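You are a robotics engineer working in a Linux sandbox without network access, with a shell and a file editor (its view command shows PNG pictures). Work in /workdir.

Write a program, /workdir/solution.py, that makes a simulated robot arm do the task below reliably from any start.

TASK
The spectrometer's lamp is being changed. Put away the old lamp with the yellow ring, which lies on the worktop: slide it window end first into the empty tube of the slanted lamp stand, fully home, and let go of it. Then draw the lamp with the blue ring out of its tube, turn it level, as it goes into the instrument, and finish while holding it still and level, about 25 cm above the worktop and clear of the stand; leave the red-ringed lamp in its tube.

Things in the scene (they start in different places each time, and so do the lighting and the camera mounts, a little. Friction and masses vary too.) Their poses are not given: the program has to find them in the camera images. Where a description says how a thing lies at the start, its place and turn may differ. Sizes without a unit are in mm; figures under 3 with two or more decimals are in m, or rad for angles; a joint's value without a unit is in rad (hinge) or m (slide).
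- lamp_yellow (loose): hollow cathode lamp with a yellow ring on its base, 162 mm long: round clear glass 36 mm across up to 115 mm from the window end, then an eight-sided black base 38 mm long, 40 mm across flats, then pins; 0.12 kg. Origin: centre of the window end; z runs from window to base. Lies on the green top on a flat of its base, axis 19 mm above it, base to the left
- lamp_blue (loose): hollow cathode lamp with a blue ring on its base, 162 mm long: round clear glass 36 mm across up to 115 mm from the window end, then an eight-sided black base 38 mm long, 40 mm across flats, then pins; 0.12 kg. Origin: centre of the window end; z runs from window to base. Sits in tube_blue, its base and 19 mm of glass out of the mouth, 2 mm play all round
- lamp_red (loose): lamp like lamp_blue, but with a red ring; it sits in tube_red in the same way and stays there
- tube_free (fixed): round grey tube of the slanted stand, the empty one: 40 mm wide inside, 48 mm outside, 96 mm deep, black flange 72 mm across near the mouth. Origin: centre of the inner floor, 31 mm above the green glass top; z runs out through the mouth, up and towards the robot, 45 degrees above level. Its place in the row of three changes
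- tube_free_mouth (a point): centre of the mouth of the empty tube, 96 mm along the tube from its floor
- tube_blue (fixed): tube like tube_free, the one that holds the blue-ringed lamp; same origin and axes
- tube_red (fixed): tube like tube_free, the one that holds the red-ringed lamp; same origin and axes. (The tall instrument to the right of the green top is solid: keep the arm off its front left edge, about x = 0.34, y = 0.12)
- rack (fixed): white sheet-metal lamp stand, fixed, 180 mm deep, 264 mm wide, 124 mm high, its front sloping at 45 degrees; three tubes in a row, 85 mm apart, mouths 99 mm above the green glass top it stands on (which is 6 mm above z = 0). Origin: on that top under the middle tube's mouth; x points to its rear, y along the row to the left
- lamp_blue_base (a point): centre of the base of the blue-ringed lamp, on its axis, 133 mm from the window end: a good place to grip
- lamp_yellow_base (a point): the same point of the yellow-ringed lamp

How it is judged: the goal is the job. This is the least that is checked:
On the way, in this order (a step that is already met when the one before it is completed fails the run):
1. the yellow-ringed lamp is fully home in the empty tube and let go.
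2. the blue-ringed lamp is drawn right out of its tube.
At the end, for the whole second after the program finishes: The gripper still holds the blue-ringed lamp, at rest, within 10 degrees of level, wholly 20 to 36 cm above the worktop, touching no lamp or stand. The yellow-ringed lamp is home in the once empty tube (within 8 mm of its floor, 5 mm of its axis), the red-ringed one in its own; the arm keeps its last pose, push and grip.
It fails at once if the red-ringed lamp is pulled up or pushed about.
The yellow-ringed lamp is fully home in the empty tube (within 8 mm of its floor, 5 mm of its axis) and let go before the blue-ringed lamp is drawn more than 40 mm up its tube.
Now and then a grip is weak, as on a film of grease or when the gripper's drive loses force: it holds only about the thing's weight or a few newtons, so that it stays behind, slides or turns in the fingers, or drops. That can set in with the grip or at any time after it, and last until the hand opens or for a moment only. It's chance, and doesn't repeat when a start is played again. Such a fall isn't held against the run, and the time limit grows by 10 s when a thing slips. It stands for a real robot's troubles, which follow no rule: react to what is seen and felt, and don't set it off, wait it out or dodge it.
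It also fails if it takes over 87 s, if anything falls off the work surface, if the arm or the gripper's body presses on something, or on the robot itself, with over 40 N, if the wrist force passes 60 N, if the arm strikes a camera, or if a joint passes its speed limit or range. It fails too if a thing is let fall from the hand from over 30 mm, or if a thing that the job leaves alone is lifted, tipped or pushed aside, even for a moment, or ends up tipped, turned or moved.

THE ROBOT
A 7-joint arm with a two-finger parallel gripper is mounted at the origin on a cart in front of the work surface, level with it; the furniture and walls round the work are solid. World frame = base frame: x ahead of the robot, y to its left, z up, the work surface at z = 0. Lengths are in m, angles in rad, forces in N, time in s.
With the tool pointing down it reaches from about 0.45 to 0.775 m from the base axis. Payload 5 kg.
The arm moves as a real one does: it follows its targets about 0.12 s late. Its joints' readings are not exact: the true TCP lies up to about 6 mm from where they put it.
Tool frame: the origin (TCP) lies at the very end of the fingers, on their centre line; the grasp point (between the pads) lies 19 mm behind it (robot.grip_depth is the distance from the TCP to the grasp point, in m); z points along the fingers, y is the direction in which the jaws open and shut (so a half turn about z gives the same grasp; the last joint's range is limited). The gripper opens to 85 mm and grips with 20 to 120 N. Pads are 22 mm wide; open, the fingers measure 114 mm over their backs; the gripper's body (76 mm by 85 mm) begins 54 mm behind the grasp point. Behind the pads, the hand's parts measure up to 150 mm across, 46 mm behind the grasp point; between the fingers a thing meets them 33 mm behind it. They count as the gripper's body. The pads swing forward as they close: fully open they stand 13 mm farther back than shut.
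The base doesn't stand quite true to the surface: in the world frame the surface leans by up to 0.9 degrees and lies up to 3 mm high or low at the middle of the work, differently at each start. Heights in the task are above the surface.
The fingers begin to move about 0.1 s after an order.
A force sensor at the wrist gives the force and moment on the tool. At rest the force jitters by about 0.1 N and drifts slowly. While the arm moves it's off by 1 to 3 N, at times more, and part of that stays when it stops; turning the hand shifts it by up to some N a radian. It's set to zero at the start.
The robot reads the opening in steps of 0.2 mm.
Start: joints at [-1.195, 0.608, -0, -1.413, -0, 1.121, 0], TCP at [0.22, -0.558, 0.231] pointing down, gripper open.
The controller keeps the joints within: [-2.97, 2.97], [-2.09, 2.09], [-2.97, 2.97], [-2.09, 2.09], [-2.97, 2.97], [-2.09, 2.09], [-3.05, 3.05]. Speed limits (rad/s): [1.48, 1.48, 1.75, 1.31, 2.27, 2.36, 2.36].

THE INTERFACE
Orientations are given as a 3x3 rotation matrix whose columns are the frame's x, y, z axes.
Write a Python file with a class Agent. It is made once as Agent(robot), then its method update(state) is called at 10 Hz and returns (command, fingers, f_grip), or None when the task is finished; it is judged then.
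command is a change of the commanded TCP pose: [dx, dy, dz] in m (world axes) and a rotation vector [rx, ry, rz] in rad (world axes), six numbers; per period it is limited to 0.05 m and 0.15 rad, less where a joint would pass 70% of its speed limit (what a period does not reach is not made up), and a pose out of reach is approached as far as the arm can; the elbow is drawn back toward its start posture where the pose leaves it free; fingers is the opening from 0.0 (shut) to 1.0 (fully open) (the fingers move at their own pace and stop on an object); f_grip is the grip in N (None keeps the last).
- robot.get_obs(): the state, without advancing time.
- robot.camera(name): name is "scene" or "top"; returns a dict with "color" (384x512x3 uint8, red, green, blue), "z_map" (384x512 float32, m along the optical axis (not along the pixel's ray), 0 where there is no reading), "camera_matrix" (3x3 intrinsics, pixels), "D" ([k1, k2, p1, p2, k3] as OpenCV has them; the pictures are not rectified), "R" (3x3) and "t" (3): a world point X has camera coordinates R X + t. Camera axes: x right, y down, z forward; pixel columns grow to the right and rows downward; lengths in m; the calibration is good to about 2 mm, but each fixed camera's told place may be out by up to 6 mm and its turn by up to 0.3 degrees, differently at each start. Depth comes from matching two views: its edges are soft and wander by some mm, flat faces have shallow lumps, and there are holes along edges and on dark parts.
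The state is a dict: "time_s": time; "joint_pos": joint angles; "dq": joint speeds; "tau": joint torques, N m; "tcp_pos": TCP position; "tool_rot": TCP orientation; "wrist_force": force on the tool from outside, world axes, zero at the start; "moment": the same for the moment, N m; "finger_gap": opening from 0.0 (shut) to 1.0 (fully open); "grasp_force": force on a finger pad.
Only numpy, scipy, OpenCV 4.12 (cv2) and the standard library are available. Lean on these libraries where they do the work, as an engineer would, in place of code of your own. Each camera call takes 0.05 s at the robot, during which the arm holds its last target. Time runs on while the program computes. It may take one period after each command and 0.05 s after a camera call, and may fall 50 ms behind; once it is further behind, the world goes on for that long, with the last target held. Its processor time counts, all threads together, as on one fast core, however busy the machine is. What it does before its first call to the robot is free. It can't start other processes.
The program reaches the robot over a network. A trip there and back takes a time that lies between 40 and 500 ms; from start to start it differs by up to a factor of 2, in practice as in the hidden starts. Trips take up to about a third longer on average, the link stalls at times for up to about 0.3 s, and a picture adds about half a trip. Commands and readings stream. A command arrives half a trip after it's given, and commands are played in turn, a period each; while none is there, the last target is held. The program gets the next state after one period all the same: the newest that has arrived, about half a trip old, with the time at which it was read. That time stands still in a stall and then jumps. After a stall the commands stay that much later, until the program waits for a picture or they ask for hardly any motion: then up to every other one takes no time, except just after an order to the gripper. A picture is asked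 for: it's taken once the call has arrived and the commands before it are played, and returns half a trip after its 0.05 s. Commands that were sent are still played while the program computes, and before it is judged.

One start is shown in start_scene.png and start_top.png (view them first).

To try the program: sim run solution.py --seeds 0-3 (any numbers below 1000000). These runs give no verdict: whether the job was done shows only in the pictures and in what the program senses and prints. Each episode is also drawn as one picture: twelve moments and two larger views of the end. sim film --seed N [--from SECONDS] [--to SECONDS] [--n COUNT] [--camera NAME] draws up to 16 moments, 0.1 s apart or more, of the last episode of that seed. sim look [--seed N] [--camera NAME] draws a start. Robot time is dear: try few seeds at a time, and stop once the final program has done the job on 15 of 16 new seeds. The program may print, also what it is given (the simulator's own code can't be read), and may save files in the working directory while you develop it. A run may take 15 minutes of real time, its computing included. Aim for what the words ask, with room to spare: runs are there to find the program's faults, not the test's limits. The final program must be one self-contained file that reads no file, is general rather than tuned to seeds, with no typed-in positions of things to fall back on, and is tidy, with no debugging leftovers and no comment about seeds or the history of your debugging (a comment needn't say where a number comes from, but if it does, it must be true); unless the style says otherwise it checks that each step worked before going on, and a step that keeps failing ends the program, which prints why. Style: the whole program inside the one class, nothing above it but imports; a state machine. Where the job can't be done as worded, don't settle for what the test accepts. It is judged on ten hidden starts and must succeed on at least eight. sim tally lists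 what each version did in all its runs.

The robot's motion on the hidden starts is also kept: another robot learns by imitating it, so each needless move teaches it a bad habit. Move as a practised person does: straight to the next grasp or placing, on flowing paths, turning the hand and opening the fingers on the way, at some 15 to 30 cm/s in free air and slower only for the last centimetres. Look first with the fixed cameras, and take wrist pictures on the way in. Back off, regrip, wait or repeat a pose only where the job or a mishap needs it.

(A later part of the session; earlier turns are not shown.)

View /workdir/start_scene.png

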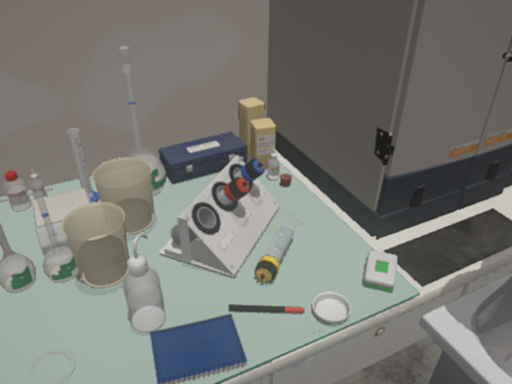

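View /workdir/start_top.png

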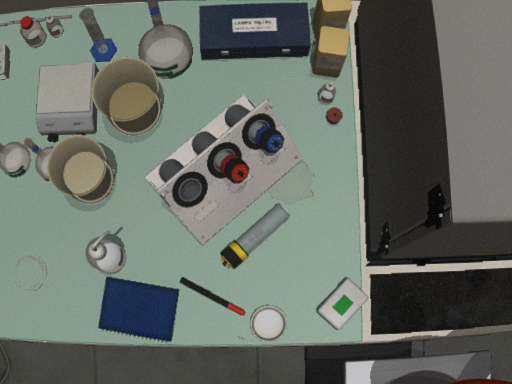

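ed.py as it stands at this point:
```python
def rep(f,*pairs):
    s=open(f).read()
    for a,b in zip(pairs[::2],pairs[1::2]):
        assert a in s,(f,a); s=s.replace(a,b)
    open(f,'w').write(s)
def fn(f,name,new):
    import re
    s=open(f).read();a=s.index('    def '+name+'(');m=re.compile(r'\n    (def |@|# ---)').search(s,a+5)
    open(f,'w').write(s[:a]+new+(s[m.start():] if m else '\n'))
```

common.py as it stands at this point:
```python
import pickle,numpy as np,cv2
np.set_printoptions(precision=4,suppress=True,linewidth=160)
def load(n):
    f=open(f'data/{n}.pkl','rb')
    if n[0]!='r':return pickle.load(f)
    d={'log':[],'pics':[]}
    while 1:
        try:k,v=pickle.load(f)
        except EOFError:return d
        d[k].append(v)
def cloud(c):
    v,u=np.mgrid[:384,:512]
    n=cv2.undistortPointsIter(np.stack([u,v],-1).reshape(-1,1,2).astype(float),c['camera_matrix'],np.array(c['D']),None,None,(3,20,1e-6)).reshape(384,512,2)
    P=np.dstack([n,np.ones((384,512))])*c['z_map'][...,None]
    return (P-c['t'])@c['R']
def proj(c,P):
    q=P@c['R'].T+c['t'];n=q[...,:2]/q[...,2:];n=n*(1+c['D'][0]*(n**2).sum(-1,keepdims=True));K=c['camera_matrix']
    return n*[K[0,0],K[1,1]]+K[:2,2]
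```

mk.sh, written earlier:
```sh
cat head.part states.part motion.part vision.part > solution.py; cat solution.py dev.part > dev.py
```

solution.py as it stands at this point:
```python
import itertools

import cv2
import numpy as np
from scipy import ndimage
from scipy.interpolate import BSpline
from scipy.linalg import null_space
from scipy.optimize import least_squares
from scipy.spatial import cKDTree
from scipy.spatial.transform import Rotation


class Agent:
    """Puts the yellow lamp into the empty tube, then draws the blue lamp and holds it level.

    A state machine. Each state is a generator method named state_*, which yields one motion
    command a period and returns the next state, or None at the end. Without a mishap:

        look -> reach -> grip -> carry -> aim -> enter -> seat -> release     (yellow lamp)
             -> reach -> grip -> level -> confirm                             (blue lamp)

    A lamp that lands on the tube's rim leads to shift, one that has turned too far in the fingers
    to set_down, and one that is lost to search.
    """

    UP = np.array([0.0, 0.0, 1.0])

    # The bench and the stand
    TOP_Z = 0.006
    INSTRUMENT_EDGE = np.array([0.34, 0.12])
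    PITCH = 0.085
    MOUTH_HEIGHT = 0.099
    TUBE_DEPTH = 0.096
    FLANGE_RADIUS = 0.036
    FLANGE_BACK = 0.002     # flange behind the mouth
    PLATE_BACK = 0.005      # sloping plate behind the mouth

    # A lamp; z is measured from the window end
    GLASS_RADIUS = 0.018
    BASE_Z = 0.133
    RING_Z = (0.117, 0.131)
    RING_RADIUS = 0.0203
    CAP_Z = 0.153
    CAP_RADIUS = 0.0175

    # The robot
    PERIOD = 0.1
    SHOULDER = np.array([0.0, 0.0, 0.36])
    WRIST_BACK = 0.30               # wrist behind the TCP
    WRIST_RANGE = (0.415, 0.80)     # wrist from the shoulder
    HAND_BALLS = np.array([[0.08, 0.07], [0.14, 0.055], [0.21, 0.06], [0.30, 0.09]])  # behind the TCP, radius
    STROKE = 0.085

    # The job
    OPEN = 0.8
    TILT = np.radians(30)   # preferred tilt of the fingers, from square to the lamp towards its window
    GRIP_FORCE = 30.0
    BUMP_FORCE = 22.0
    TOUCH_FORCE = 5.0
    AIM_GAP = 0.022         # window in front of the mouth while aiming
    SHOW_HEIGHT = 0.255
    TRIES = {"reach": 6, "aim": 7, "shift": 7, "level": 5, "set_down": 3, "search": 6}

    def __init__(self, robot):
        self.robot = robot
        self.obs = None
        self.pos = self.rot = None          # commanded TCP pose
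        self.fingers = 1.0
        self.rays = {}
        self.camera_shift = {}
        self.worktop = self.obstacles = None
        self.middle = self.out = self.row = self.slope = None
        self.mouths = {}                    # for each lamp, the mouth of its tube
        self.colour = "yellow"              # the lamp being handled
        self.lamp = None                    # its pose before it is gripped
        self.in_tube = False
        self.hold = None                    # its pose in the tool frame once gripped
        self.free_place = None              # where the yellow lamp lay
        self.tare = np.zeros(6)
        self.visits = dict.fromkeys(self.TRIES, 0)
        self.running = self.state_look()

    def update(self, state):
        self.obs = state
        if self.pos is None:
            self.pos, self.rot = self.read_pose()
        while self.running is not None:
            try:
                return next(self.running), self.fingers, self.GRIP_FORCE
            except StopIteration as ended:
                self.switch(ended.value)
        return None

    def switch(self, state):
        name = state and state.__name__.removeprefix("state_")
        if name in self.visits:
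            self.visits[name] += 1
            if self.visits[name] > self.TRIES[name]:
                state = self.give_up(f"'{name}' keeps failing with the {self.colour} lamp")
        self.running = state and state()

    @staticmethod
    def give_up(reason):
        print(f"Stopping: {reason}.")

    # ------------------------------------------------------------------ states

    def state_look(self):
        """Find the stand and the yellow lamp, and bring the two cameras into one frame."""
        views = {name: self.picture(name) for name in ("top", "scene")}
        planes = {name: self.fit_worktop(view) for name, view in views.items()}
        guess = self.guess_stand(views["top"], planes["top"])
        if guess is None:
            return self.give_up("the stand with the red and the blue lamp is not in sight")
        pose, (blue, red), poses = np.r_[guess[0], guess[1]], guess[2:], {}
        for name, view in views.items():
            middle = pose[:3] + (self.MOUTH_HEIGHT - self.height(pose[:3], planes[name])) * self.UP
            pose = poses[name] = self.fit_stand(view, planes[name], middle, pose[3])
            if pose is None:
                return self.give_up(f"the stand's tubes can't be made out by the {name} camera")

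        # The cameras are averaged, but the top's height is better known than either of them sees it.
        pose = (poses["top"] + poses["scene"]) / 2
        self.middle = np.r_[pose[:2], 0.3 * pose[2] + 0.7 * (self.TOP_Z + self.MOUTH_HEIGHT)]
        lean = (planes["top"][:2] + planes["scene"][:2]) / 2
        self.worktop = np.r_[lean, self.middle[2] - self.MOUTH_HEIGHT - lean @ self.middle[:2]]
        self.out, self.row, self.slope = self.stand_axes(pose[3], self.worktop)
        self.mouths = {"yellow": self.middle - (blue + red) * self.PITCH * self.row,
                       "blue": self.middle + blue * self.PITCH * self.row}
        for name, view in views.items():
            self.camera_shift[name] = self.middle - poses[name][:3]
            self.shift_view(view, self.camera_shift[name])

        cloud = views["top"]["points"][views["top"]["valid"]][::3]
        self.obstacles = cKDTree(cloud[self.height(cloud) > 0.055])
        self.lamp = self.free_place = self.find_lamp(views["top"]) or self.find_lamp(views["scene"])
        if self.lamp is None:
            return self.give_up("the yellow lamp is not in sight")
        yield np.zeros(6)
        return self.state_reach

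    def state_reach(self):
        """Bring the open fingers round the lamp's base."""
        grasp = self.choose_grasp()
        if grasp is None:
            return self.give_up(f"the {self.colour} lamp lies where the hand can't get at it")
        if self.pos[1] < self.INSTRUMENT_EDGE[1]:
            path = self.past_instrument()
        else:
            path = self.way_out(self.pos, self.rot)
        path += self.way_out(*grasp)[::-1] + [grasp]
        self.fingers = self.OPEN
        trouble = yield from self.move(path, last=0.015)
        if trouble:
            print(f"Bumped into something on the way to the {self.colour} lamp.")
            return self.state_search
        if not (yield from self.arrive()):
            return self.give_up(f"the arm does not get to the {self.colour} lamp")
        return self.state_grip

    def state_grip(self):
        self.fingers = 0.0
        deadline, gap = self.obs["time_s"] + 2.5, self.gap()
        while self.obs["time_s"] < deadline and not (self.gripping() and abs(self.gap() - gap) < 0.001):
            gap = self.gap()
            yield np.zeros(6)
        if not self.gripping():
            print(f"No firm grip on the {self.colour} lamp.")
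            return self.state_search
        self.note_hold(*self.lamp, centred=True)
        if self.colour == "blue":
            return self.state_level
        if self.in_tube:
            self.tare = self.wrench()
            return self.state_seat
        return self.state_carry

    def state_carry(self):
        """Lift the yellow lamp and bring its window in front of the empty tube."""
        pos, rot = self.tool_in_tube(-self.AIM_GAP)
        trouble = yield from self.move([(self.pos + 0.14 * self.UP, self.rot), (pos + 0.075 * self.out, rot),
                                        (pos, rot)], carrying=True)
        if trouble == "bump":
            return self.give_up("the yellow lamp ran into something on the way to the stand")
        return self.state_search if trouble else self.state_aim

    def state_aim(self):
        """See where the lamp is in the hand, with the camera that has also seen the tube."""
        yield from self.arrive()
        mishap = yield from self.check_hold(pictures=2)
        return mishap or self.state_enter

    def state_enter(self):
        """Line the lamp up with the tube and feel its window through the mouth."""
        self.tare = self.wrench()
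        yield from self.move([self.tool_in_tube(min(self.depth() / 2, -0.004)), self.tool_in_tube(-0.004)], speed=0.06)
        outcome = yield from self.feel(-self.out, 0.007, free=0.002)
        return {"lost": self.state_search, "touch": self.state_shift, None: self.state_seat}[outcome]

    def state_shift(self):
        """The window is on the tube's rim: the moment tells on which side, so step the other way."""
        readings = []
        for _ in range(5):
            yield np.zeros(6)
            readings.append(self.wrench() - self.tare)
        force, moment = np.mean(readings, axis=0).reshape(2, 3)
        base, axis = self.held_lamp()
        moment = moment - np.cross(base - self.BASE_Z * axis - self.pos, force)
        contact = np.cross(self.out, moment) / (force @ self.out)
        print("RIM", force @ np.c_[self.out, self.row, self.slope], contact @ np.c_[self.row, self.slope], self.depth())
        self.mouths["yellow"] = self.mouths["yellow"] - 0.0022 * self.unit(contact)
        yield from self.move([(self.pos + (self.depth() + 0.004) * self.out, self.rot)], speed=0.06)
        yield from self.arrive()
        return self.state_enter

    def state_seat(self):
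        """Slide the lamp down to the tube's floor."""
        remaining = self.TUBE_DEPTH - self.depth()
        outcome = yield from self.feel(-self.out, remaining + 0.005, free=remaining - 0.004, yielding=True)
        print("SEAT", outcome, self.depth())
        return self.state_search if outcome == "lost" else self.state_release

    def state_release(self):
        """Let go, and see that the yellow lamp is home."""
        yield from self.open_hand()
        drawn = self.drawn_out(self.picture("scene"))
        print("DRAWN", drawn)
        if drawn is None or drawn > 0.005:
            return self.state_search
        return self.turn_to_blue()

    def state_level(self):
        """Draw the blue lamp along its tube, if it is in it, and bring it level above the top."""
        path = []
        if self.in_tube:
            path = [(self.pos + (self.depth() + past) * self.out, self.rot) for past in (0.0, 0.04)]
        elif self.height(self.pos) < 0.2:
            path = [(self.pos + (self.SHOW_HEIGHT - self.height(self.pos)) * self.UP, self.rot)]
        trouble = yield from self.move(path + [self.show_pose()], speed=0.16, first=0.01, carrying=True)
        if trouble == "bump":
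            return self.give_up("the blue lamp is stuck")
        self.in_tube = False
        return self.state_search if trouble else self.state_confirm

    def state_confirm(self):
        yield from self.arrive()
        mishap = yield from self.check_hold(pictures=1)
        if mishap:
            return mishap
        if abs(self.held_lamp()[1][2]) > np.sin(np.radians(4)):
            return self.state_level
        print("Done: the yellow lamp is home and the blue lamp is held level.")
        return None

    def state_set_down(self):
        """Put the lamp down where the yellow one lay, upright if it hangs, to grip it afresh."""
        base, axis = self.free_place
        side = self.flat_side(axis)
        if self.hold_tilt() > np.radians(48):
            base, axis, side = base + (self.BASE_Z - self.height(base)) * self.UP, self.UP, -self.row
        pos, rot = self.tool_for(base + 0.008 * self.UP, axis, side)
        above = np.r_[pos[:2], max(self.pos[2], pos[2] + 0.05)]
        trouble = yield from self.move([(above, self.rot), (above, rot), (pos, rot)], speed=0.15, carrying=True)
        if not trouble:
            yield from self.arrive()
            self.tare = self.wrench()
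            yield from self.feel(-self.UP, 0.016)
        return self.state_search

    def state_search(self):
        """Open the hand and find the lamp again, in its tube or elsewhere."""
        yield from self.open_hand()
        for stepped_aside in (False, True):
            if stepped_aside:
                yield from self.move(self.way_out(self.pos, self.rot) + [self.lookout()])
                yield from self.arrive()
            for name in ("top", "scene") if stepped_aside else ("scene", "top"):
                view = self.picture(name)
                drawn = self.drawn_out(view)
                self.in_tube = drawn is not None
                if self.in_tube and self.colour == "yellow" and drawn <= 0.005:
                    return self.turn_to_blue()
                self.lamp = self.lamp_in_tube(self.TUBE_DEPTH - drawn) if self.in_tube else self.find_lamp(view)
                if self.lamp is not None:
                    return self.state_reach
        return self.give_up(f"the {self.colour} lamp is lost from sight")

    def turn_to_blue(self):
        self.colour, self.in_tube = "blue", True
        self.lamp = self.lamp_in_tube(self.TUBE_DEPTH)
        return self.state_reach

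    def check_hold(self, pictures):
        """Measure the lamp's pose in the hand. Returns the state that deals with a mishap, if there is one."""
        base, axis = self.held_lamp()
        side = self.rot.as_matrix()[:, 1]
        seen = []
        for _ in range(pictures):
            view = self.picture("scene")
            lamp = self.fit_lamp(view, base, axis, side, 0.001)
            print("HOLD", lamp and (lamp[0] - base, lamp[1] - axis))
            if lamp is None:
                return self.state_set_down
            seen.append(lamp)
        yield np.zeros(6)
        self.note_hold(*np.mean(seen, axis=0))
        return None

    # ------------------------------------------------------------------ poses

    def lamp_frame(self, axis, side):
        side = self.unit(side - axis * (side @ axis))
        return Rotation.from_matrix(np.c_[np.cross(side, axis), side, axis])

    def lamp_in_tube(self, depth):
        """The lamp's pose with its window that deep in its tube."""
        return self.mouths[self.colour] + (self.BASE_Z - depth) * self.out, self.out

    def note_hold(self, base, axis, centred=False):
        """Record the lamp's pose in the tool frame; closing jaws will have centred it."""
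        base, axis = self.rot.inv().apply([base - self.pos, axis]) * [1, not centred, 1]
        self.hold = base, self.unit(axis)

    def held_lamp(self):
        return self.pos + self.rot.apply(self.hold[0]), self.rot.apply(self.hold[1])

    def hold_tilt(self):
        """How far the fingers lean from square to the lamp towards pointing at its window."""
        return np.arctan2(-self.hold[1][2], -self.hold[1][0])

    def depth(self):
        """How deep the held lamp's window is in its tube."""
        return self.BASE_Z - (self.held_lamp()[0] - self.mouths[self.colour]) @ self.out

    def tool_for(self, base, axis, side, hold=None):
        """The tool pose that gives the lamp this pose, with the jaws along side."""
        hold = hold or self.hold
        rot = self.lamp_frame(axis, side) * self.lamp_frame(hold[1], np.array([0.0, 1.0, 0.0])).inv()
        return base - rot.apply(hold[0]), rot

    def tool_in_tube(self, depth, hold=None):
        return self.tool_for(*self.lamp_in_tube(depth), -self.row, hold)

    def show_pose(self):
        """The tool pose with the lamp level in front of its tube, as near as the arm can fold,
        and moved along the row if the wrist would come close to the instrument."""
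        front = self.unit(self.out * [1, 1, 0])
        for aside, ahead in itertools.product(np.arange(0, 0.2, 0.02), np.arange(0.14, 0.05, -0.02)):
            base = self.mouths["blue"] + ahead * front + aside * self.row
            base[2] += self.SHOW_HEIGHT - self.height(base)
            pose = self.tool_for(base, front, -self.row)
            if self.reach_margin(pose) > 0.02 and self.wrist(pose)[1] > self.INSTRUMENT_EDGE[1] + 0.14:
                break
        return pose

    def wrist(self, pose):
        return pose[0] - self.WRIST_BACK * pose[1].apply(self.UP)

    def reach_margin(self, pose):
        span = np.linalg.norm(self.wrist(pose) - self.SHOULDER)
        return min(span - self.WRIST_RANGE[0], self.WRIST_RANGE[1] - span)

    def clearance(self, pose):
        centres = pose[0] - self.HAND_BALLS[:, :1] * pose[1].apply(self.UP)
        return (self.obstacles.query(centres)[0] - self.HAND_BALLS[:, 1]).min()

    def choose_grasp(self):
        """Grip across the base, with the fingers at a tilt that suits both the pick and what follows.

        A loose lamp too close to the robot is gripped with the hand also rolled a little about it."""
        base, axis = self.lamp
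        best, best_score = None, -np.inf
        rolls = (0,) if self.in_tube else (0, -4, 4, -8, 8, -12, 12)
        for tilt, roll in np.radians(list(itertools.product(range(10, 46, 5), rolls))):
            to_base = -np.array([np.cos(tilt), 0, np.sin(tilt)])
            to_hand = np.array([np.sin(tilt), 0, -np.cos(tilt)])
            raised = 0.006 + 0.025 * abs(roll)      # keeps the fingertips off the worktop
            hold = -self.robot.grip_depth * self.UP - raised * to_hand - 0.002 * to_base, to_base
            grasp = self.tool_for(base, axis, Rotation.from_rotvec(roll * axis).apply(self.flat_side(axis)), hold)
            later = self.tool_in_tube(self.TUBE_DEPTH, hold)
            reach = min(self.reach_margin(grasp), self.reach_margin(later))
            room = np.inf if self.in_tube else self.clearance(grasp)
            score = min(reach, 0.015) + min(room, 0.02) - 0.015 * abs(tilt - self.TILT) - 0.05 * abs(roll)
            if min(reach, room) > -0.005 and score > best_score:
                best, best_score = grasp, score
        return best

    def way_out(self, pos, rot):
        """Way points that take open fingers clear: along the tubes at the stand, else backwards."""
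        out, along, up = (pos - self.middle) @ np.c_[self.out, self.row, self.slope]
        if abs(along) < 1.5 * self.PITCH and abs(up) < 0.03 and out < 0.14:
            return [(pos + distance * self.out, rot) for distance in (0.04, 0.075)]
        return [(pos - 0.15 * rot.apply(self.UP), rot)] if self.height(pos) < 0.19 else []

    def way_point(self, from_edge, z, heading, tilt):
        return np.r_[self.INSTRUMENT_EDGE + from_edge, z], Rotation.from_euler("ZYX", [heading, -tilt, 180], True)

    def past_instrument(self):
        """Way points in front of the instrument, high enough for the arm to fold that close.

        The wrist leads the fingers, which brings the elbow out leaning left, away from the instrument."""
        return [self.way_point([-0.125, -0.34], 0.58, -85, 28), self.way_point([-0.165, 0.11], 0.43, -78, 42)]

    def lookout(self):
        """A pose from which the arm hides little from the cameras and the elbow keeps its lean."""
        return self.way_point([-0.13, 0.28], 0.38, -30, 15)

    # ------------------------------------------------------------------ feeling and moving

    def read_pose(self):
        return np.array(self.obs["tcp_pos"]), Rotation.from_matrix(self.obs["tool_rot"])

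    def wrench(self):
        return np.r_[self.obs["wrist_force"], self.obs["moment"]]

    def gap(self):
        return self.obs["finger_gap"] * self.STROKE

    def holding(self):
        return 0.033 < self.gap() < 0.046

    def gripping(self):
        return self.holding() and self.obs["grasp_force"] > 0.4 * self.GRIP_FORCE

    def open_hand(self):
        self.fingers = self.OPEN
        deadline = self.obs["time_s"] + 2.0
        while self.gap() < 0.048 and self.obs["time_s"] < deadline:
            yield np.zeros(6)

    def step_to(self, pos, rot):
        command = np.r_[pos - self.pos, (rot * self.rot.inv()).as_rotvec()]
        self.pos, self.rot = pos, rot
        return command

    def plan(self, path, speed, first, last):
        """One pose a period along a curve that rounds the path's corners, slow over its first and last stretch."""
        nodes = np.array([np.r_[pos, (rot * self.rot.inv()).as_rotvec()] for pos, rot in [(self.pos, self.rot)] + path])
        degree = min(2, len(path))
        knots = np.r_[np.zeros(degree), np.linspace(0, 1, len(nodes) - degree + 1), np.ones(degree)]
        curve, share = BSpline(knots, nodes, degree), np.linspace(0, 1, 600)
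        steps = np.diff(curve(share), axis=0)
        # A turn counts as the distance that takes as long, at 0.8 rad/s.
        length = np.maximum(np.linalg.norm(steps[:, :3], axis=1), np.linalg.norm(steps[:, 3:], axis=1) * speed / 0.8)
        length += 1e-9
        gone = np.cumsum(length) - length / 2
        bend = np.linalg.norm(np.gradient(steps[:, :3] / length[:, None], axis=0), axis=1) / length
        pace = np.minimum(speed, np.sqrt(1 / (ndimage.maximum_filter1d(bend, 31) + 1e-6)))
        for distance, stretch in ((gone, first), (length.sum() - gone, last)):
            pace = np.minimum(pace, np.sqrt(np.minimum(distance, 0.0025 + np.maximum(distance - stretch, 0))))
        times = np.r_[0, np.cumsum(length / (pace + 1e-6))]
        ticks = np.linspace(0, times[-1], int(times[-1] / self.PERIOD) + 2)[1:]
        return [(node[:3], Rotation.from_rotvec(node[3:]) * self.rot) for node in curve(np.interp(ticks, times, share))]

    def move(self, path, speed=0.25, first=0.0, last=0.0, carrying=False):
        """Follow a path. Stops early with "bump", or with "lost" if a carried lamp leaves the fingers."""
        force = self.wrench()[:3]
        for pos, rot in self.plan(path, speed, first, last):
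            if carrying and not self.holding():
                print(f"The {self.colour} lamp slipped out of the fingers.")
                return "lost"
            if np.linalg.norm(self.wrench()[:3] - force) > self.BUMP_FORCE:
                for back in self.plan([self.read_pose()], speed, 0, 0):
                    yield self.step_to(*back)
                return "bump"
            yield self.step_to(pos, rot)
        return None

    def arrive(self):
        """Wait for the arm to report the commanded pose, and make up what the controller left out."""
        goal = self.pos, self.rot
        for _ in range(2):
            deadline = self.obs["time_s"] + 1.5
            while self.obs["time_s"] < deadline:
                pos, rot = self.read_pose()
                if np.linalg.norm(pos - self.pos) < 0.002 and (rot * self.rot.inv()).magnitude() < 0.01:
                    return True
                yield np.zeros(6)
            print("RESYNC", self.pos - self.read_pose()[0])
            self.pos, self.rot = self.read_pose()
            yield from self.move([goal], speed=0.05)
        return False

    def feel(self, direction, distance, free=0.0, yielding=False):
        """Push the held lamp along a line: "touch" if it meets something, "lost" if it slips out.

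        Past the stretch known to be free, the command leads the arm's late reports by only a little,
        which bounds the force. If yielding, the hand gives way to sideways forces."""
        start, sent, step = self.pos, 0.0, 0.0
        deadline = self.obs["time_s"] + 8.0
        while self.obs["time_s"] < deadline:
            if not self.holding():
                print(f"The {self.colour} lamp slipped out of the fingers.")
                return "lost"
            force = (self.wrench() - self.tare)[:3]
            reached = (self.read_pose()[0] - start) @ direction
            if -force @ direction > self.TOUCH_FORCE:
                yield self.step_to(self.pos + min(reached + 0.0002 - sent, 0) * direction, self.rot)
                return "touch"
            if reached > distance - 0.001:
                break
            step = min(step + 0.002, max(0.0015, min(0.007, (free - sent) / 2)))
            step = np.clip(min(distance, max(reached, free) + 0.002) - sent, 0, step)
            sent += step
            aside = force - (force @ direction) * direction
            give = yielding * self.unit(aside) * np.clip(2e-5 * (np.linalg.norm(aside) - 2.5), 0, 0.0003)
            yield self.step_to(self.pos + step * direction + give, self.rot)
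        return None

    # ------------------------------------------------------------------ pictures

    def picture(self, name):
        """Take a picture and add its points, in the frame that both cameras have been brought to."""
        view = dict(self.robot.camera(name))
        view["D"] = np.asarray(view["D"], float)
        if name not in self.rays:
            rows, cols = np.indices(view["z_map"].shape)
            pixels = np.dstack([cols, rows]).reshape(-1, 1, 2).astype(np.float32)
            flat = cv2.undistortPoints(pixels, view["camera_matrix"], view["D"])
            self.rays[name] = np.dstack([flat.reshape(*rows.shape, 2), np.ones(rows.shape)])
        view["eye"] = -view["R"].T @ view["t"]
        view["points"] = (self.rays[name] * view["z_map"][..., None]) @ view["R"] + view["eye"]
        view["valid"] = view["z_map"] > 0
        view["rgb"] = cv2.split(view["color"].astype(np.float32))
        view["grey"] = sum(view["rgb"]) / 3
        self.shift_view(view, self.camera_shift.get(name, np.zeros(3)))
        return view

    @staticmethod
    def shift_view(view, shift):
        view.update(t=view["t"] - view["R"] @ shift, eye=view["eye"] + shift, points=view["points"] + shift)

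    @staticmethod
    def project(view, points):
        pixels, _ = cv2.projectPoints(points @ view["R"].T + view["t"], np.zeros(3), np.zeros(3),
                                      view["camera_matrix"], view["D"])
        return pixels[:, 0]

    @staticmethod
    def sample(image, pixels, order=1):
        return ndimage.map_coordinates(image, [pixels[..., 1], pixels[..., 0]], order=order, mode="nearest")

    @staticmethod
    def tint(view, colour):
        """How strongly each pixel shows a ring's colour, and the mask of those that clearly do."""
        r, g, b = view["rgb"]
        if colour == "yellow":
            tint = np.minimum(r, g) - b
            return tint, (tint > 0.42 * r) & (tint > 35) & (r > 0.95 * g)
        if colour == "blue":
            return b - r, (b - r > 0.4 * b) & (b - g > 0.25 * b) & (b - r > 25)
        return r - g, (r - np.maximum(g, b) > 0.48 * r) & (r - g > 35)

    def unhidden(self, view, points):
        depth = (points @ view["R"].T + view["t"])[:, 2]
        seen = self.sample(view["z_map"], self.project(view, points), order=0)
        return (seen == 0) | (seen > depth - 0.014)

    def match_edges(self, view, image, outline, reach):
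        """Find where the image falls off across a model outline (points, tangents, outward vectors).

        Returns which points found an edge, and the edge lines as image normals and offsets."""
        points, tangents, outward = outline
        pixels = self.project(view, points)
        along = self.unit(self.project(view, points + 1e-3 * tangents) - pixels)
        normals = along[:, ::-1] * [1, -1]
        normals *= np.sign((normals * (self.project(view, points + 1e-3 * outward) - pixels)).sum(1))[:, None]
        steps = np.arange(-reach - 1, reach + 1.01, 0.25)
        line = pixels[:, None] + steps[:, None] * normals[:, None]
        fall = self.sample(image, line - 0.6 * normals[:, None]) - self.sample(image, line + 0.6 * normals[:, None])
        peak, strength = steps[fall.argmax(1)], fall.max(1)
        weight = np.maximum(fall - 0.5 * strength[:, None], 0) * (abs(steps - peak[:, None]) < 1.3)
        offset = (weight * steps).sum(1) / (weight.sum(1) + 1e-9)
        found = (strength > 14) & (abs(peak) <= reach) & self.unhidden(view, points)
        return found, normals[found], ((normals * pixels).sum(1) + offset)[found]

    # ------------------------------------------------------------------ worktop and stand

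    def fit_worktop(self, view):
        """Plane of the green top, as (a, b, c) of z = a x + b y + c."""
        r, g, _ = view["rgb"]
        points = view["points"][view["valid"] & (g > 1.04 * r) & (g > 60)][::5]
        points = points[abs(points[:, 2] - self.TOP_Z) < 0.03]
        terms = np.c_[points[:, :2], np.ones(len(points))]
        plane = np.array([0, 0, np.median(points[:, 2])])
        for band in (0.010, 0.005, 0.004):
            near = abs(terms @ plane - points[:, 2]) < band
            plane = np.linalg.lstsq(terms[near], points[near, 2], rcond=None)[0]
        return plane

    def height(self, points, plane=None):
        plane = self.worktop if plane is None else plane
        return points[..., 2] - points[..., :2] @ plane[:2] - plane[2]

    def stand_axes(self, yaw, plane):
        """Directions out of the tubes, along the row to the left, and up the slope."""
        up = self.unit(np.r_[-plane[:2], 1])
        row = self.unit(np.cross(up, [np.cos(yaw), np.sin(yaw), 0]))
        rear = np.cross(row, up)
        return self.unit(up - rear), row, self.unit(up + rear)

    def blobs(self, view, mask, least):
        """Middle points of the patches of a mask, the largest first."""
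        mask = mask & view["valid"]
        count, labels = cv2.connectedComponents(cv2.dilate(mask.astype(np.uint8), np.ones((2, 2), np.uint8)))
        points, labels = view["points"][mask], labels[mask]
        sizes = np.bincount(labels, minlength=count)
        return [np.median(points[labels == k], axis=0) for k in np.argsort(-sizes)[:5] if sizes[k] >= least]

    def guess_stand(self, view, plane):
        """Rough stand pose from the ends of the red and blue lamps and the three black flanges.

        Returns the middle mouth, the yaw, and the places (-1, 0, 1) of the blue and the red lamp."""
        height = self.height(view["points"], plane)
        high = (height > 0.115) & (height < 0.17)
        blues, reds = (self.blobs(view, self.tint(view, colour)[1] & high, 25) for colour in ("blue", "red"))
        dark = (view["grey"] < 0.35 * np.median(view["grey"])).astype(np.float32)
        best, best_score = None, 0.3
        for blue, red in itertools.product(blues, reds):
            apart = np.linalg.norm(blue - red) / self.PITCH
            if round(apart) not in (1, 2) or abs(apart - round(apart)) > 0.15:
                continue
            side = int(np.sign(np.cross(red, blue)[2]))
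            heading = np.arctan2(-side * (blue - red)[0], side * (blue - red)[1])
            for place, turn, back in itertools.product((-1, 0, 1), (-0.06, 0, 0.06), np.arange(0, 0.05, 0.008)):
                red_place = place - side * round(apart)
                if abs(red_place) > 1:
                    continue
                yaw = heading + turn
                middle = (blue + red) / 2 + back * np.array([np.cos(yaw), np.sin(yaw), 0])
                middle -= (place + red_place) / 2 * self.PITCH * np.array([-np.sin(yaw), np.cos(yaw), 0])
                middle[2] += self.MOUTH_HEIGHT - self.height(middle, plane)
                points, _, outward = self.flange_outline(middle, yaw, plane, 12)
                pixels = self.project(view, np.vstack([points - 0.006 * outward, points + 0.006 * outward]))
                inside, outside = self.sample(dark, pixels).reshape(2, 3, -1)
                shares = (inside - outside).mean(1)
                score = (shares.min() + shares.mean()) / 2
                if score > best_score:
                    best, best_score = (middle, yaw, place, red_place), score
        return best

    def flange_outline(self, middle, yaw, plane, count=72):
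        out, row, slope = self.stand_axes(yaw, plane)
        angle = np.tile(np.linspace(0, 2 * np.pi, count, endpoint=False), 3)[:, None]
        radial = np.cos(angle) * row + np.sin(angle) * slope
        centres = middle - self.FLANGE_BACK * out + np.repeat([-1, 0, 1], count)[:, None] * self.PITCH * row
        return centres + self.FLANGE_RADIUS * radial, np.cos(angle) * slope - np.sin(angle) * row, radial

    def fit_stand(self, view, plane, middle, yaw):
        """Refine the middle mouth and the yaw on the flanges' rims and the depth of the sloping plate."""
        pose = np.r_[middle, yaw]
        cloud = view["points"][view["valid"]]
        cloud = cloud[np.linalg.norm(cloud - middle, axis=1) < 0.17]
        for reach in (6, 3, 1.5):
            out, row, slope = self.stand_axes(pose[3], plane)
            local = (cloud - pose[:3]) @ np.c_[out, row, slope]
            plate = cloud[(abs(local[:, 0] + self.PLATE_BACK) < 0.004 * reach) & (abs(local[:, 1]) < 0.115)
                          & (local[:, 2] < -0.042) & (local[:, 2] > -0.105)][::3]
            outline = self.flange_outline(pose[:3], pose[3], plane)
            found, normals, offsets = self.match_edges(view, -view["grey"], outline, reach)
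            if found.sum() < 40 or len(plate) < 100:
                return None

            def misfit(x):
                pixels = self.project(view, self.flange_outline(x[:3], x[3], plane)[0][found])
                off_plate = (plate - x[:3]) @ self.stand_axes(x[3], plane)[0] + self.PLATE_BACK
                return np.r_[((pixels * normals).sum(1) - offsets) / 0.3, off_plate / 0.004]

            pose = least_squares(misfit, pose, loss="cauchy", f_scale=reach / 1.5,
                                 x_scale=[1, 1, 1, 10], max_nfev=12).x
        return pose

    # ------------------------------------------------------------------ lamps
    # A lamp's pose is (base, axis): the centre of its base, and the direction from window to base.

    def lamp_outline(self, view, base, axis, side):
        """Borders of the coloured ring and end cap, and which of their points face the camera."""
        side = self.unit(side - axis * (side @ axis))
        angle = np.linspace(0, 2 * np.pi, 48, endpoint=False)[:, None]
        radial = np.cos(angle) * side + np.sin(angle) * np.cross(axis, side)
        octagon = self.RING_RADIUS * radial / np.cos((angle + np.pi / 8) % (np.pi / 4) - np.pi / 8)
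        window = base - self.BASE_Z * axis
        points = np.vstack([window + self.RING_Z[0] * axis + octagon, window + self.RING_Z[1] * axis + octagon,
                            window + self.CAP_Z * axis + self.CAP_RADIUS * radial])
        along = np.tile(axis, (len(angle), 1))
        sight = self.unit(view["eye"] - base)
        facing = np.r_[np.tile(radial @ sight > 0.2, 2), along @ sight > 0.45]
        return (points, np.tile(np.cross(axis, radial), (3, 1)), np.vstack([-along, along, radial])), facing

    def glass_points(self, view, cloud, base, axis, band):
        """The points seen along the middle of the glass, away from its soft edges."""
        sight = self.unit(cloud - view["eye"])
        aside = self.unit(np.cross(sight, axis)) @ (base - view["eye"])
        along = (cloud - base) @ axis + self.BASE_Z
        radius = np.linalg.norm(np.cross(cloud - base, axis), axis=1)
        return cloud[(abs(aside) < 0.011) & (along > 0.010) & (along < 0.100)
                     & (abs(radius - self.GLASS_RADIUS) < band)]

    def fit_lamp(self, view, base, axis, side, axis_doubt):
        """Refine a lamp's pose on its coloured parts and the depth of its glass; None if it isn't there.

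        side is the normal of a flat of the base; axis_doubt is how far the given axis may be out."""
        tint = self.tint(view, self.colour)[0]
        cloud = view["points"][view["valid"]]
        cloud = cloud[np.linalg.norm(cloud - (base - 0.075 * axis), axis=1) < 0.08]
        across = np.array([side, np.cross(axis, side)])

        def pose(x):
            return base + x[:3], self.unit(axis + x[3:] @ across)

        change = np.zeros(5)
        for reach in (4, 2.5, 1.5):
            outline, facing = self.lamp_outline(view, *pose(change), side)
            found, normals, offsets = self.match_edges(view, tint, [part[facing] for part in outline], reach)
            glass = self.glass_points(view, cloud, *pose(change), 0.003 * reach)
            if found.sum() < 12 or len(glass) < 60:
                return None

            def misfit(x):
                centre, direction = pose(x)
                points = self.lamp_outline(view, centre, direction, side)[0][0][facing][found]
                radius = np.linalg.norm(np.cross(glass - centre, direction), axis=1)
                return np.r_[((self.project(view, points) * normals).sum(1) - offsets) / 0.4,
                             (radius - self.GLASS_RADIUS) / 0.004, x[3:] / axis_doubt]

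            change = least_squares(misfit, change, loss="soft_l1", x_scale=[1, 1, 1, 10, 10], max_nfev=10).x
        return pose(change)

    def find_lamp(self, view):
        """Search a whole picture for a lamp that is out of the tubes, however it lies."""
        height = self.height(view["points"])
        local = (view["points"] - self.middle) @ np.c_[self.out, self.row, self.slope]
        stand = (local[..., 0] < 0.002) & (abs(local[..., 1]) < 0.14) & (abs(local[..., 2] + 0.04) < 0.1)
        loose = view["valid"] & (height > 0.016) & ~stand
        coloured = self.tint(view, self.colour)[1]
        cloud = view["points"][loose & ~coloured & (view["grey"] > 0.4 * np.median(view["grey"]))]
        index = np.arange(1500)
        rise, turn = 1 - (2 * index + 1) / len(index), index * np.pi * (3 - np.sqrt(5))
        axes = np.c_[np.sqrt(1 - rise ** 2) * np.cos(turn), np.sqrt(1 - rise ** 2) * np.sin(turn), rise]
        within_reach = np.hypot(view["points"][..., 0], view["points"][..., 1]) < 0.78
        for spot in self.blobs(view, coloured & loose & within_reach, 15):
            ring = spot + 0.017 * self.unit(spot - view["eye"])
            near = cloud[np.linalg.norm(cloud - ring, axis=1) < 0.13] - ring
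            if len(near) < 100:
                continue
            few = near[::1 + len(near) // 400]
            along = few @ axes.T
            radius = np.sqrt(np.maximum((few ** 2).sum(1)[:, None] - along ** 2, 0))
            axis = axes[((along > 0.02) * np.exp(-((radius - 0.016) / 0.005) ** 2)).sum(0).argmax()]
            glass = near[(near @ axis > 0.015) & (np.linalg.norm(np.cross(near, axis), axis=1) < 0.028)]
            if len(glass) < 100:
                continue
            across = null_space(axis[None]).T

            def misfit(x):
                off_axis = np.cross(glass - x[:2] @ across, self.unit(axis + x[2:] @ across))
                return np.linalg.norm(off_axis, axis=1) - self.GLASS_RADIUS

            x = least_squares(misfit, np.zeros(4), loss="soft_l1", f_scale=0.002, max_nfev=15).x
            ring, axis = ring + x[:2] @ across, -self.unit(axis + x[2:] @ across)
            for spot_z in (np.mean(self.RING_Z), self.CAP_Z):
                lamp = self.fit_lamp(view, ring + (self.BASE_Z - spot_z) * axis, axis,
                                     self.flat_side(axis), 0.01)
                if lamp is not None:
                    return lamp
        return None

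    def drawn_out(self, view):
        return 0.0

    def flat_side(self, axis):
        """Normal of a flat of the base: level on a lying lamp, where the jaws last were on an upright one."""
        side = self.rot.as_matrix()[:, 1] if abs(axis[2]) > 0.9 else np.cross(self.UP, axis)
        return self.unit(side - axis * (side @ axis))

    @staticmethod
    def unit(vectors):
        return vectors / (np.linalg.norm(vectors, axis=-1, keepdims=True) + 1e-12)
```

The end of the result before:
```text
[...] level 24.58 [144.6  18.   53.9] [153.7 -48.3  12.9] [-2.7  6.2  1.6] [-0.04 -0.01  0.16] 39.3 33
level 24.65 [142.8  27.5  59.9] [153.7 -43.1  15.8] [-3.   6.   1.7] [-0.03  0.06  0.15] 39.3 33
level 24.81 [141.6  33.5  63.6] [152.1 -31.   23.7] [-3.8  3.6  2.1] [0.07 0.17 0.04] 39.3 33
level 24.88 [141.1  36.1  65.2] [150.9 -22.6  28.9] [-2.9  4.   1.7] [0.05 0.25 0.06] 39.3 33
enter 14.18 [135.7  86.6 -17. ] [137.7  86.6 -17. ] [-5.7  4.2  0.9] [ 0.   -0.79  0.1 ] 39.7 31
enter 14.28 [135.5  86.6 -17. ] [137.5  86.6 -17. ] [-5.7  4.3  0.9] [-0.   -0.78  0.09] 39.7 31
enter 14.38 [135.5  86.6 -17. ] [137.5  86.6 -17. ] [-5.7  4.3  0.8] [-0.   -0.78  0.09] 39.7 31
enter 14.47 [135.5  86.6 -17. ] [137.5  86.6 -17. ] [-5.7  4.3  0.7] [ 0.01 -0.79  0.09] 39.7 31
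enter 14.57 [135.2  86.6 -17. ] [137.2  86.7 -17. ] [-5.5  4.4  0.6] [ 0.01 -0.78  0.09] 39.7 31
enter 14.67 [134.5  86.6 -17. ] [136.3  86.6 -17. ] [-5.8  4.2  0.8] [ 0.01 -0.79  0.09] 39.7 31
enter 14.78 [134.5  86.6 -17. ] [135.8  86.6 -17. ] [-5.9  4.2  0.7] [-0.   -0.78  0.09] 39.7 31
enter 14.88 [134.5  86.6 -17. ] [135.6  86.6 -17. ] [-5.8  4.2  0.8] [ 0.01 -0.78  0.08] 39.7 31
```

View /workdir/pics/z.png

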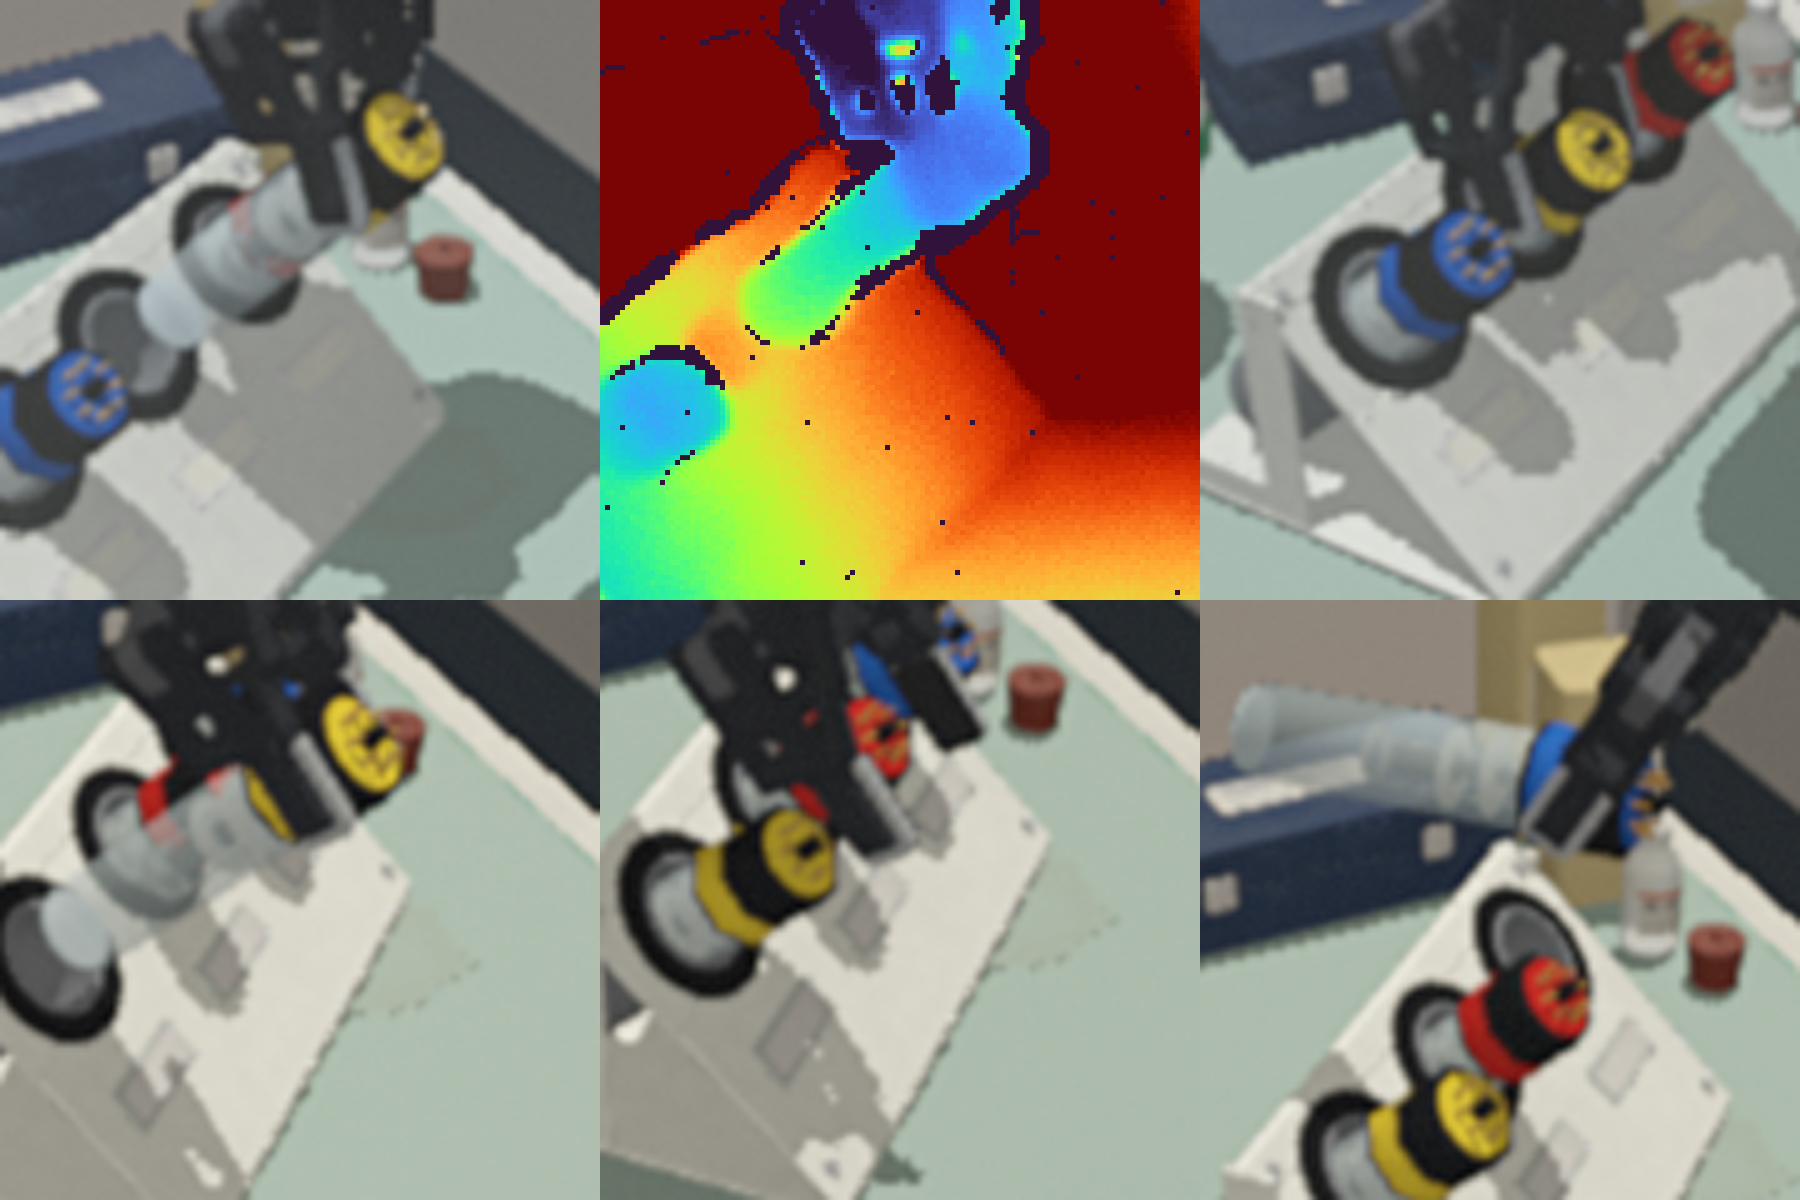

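```bash
cd /workdir; python3 - <<'E'
from ed import *
fn('vision.part','match_edges','''    def match_edges(self, view, image, outline, reach):
        """Find where the image falls off across a model outline (points, tangents, outward vectors);
        without an image, where the colour changes most.

        Returns which points found an edge, and the edge lines as image normals and offsets."""
        points, tangents, outward = outline
        pixels = self.project(view, points)
        along = self.unit(self.project(view, points + 1e-3 * tangents) - pixels)
        normals = along[:, ::-1] * [1, -1]
        normals *= np.sign((normals * (self.project(view, points + 1e-3 * outward) - pixels)).sum(1))[:, None]
        steps = np.arange(-reach - 1, reach + 1.01, 0.25)
        inner, outer = (pixels[:, None] + (steps[:, None] + half) * normals[:, None] for half in (-0.6, 0.6))
        if image is None:
            fall = sum(abs(self.sample(band, inner) - self.sample(band, outer)) for band in view["rgb"])
        else:
            fall = self.sample(image, inner) - self.sample(image, outer)
        peak, strength = steps[fall.argmax(1)], fall.max(1)
        weight = np.maximum(fall - 0.5 * strength[:, None], 0) * (abs(steps - peak[:, None]) < 1.3)
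        offset = (weight * steps).sum(1) / (weight.sum(1) + 1e-9)
        found = (strength > 14) & (abs(peak) <= reach) & self.unhidden(view, points)
        return found, normals[found], ((normals * pixels).sum(1) + offset)[found]

    def edge_misfit(self, view, points, edges):
        found, normals, offsets = edges
        return (self.project(view, points)[found] * normals).sum(1) - offsets
''')
rep('vision.part','''            found, normals, offsets = self.match_edges(view, -view["grey"], outline, reach)
            if found.sum() < 40''','''            edges = self.match_edges(view, darkness, outline, reach)
            if edges[0].sum() < 40''',
'''                pixels = self.project(view, self.flange_outline(x[:3], x[3], plane)[0][found])
''','''                off_rim = self.edge_misfit(view, self.flange_outline(x[:3], x[3], plane)[0], edges)
''','((pixels * normals).sum(1) - offsets) / 0.3','off_rim / 0.3',
'''        pose = np.r_[middle, yaw]
''','''        pose = np.r_[middle, yaw]
        darkness = -view["grey"] ** 2 / np.median(view["grey"])
''')
fn('vision.part','glass_points','''    def glass_outline(self, view, base, axis):
        """The two long edges of the glass as the camera sees them."""
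        aside = self.unit(np.cross(view["eye"] - base, axis))
        along = np.tile(np.linspace(0.003, 0.105, 24), 2)[:, None]
        outward = np.repeat([aside, -aside], 24, axis=0)
        return base + (along - self.BASE_Z) * axis + self.GLASS_RADIUS * outward, np.tile(axis, (48, 1)), outward

    def glass_points(self, view, cloud, base, axis, band):
        """The points seen along the middle of the glass, away from its soft edges."""
        sight = self.unit(cloud - view["eye"])
        aside = self.unit(np.cross(sight, axis)) @ (base - view["eye"])
        along = (cloud - base) @ axis + self.BASE_Z
        radius = np.linalg.norm(np.cross(cloud - base, axis), axis=1)
        return cloud[(abs(aside) < 0.010) & (along > 0.014) & (along < 0.090)
                     & (abs(radius - self.GLASS_SEEN) < band)]
''')
fn('vision.part','fit_lamp','''    def fit_lamp(self, view, base, axis, side, axis_doubt):
        """Refine a lamp's pose on its edges and the depth of its glass; None if it isn't there.

        side is the normal of a flat of the base; axis_doubt is how freely the axis may change."""
        tint = self.tint(view, self.colour)[0]
        cloud = view["points"][view["valid"]]
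        cloud = cloud[np.linalg.norm(cloud - (base - 0.075 * axis), axis=1) < 0.08]
        across = np.array([side, np.cross(axis, side)])

        def pose(x):
            return base + x[:3], self.unit(axis + x[3:] @ across)

        change = np.zeros(5)
        for reach in (5, 2.5, 1.5):
            outline, facing = self.lamp_outline(view, *pose(change), side)
            glass = self.glass_points(view, cloud, *pose(change), 0.0025 * reach)
            if not facing.any() or len(glass) < 60:
                return None
            ring_edges = self.match_edges(view, tint, [part[facing] for part in outline], reach)
            glass_edges = self.match_edges(view, None, self.glass_outline(view, *pose(change)), reach)
            glass_weight = 2.0 if reach < 3 else 0.2

            def misfit(x):
                centre, direction = pose(x)
                ring = self.lamp_outline(view, centre, direction, side)[0][0][facing]
                sides = self.glass_outline(view, centre, direction)[0]
                radius = np.linalg.norm(np.cross(glass - centre, direction), axis=1)
                # The axis's misfit is split in small parts, so that it is never taken for an outlier.
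                return np.r_[2.5 * self.edge_misfit(view, ring, ring_edges),
                             glass_weight * self.edge_misfit(view, sides, glass_edges),
                             (radius - self.GLASS_SEEN) / 0.004, np.repeat(x[3:] / axis_doubt / 10, 100)]

            change = least_squares(misfit, change, loss="cauchy", f_scale=reach / 1.5,
                                   x_scale=[1, 1, 1, 10, 10], max_nfev=10).x
        ring = self.lamp_outline(view, *pose(change), side)[0][0][facing]
        sides = self.glass_outline(view, *pose(change))[0]
        agreed = [(abs(self.edge_misfit(view, *pair)) < 1).sum() for pair in ((ring, ring_edges), (sides, glass_edges))]
        self.agreed = agreed, len(glass)
        return pose(change) if agreed[0] >= 8 and agreed[1] >= 18 else None
''')
fn('vision.part','drawn_out','''    def drawn_out(self, view):
        """How far the lamp stands above its tube's floor; None if it isn't seen in the tube."""
        coloured = self.tint(view, self.colour)[1].astype(np.float32)
        angle = np.linspace(0, 2 * np.pi, 24, endpoint=False)[:, None]
        radial = np.cos(angle) * self.row + np.sin(angle) * self.slope
        floor = self.mouths[self.colour] - self.TUBE_DEPTH * self.out - 0.002 * self.slope
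        front = radial[radial @ self.unit(view["eye"] - floor) > 0.2]
        marks = np.vstack([z * self.out + self.RING_RADIUS * front for z in np.linspace(*self.RING_Z, 5)]
                          + [self.CAP_Z * self.out + share * self.CAP_RADIUS * radial for share in (0.5, 0.8, 1)])
        lifts = np.arange(-0.01, 0.085, 0.001)
        points = (floor + marks + lifts[:, None, None] * self.out).reshape(-1, 3)
        pixels = self.project(view, points)
        seen = self.sample(view["z_map"], pixels, order=0)
        there = (seen == 0) | (abs(seen - (points @ view["R"].T + view["t"])[:, 2]) < 0.02)
        score = (self.sample(coloured, pixels) * there).reshape(len(lifts), -1).mean(1)
        self.score = score.max()
        return lifts[score > 0.9 * score.max()].mean() if score.max() > 0.3 else None
''')
rep('head.part','    BASE_Z =','    GLASS_SEEN = 0.0168     # the radius as the soft depth map shows it\n    BASE_Z =')
E
sh mk.sh; cat > ref.py <<'E'
from common import *
import solution,sys
def agent(p):
    k,nm,c,A=p
    class Rb: grip_depth=.0187;camera=staticmethod(lambda n:c)
    a=solution.Agent(Rb);a.__dict__.update(A);return a,a.picture(k)
if __name__=='__main__':
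  for n in sys.argv[1:]:
    for p in load(n)['pics'][2:]:
        a,v=agent(p);M=np.c_[a.out,a.row,a.slope]*1000
        if p[1] in('aim','confirm'):
            b,x=a.held_lamp()
            for L in [a.fit_lamp(v,b,x,a.rot.as_matrix()[:,1],d) for d in(.001,np.array([.001,.02]),.03)]+[a.find_lamp(v)]:
                print(n,p[1],L and ((L[0]-b)@M,(L[0]-b-.133*(L[1]-x))@M),a.agreed)
        for a.colour in('yellow','blue'):print('  drawn',a.colour,a.drawn_out(v),a.score)
E
python3 ref.py r28399 r23910
```

```text
r28399 aim (array([ 6.9527, -2.9721,  1.592 ]), array([ 6.9527, -3.0084,  1.5554])) ([np.int64(50), np.int64(29)], 271)
r28399 aim (array([ 6.9566, -2.9695,  1.6622]), array([ 6.9582, -3.0073,  1.0216])) ([np.int64(50), np.int64(29)], 271)
r28399 aim (array([ 9.1568, -1.0456,  1.7558]), array([ 9.1992, -4.3247,  1.0337])) ([np.int64(50), np.int64(29)], 271)
r28399 aim (array([ 9.0691, -1.1464,  1.7626]), array([ 9.1098, -4.3483,  1.0086])) ([np.int64(50), np.int64(29)], 271)
  drawn yellow None 0.003913152
  drawn blue -0.0005000000000000083 0.57156456
r28399 aim (array([ 6.7444, -3.1687,  1.6554]), array([ 6.7444, -3.1564,  1.6315])) ([np.int64(17), np.int64(23)], 220)
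r28399 aim (array([ 6.7575, -3.1477,  1.7121]), array([ 6.7579, -3.1366,  1.3603])) ([np.int64(17), np.int64(23)], 220)
r28399 aim (array([ 5.9846, -3.8394,  1.6733]), array([ 5.9897, -2.711 ,  1.3555])) ([np.int64(17), np.int64(23)], 220)
r28399 aim (array([43.8719, -3.3419,  5.2161]), array([43.9445, -3.5716,  0.8294])) ([np.int64(17), np.int64(23)], 220)
  drawn yellow None 0.0029260148
  drawn blue -0.0005000000000000083 0.5871023
  drawn yellow -0.0010000000000000078 0.53144646
  drawn blue -0.0005000000000000083 0.60010976
r23910 aim (array([-4.8315, -0.2688,  6.6144]), array([-4.8315, -0.222 ,  6.5838])) ([np.int64(15), np.int64(26)], 369)
r23910 aim (array([-4.803 , -0.2429,  6.653 ]), array([-4.8028, -0.2027,  6.4061])) ([np.int64(15), np.int64(26)], 369)
r23910 aim (array([-6.9383, -2.5655,  6.0879]), array([-6.8765,  1.4407,  6.7067])) ([np.int64(15), np.int64(26)], 369)
r23910 aim (array([24.6909, -3.5444,  7.6373]), array([24.756 ,  0.2876,  6.0131])) ([np.int64(15), np.int64(26)], 369)
  drawn yellow None 0.11357443
  drawn blue None 0.049899504
r23910 aim (array([-4.7722, -0.1667,  6.6835]), array([-4.7722, -0.1248,  6.6611])) ([np.int64(22), np.int64(23)], 364)
r23910 aim (array([-4.7518, -0.149 ,  6.7124]), array([-4.7517, -0.1122,  6.536 ])) ([np.int64(22), np.int64(23)], 364)
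r23910 aim (array([-6.4385, -2.0274,  6.2624]), array([-6.401 ,  1.09  ,  6.7511])) ([np.int64(22), np.int64(23)], 364)
r23910 aim (array([27.9731, -2.4035,  1.5824]), array([28.1621,  0.1093,  8.2111])) ([np.int64(22), np.int64(23)], 364)
  drawn yellow None 0.10010556
  drawn blue None 0.06459971
  drawn yellow 0.002499999999999989 0.81903565
  drawn blue None 0.24334466
r23910 confirm (array([-2.7276, -1.316 , -3.1854]), array([-2.7543, -1.3003, -3.2121])) ([np.int64(15), np.int64(35)], 435)
r23910 confirm (array([-1.9008, -1.2605, -2.862 ]), array([-3.0308, -1.2581, -3.9903])) ([np.int64(15), np.int64(35)], 435)
r23910 confirm (array([-1.8978, -1.3406, -2.8376]), array([-3.079 , -1.1776, -4.0203])) ([np.int64(15), np.int64(35)], 435)
r23910 confirm (array([-2.0952, -1.0343, -3.0453]), array([-2.8122, -1.4512, -3.7527])) ([np.int64(15), np.int64(35)], 435)
  drawn yellow -0.0010000000000000078 0.7768959
  drawn blue None 0.0
```

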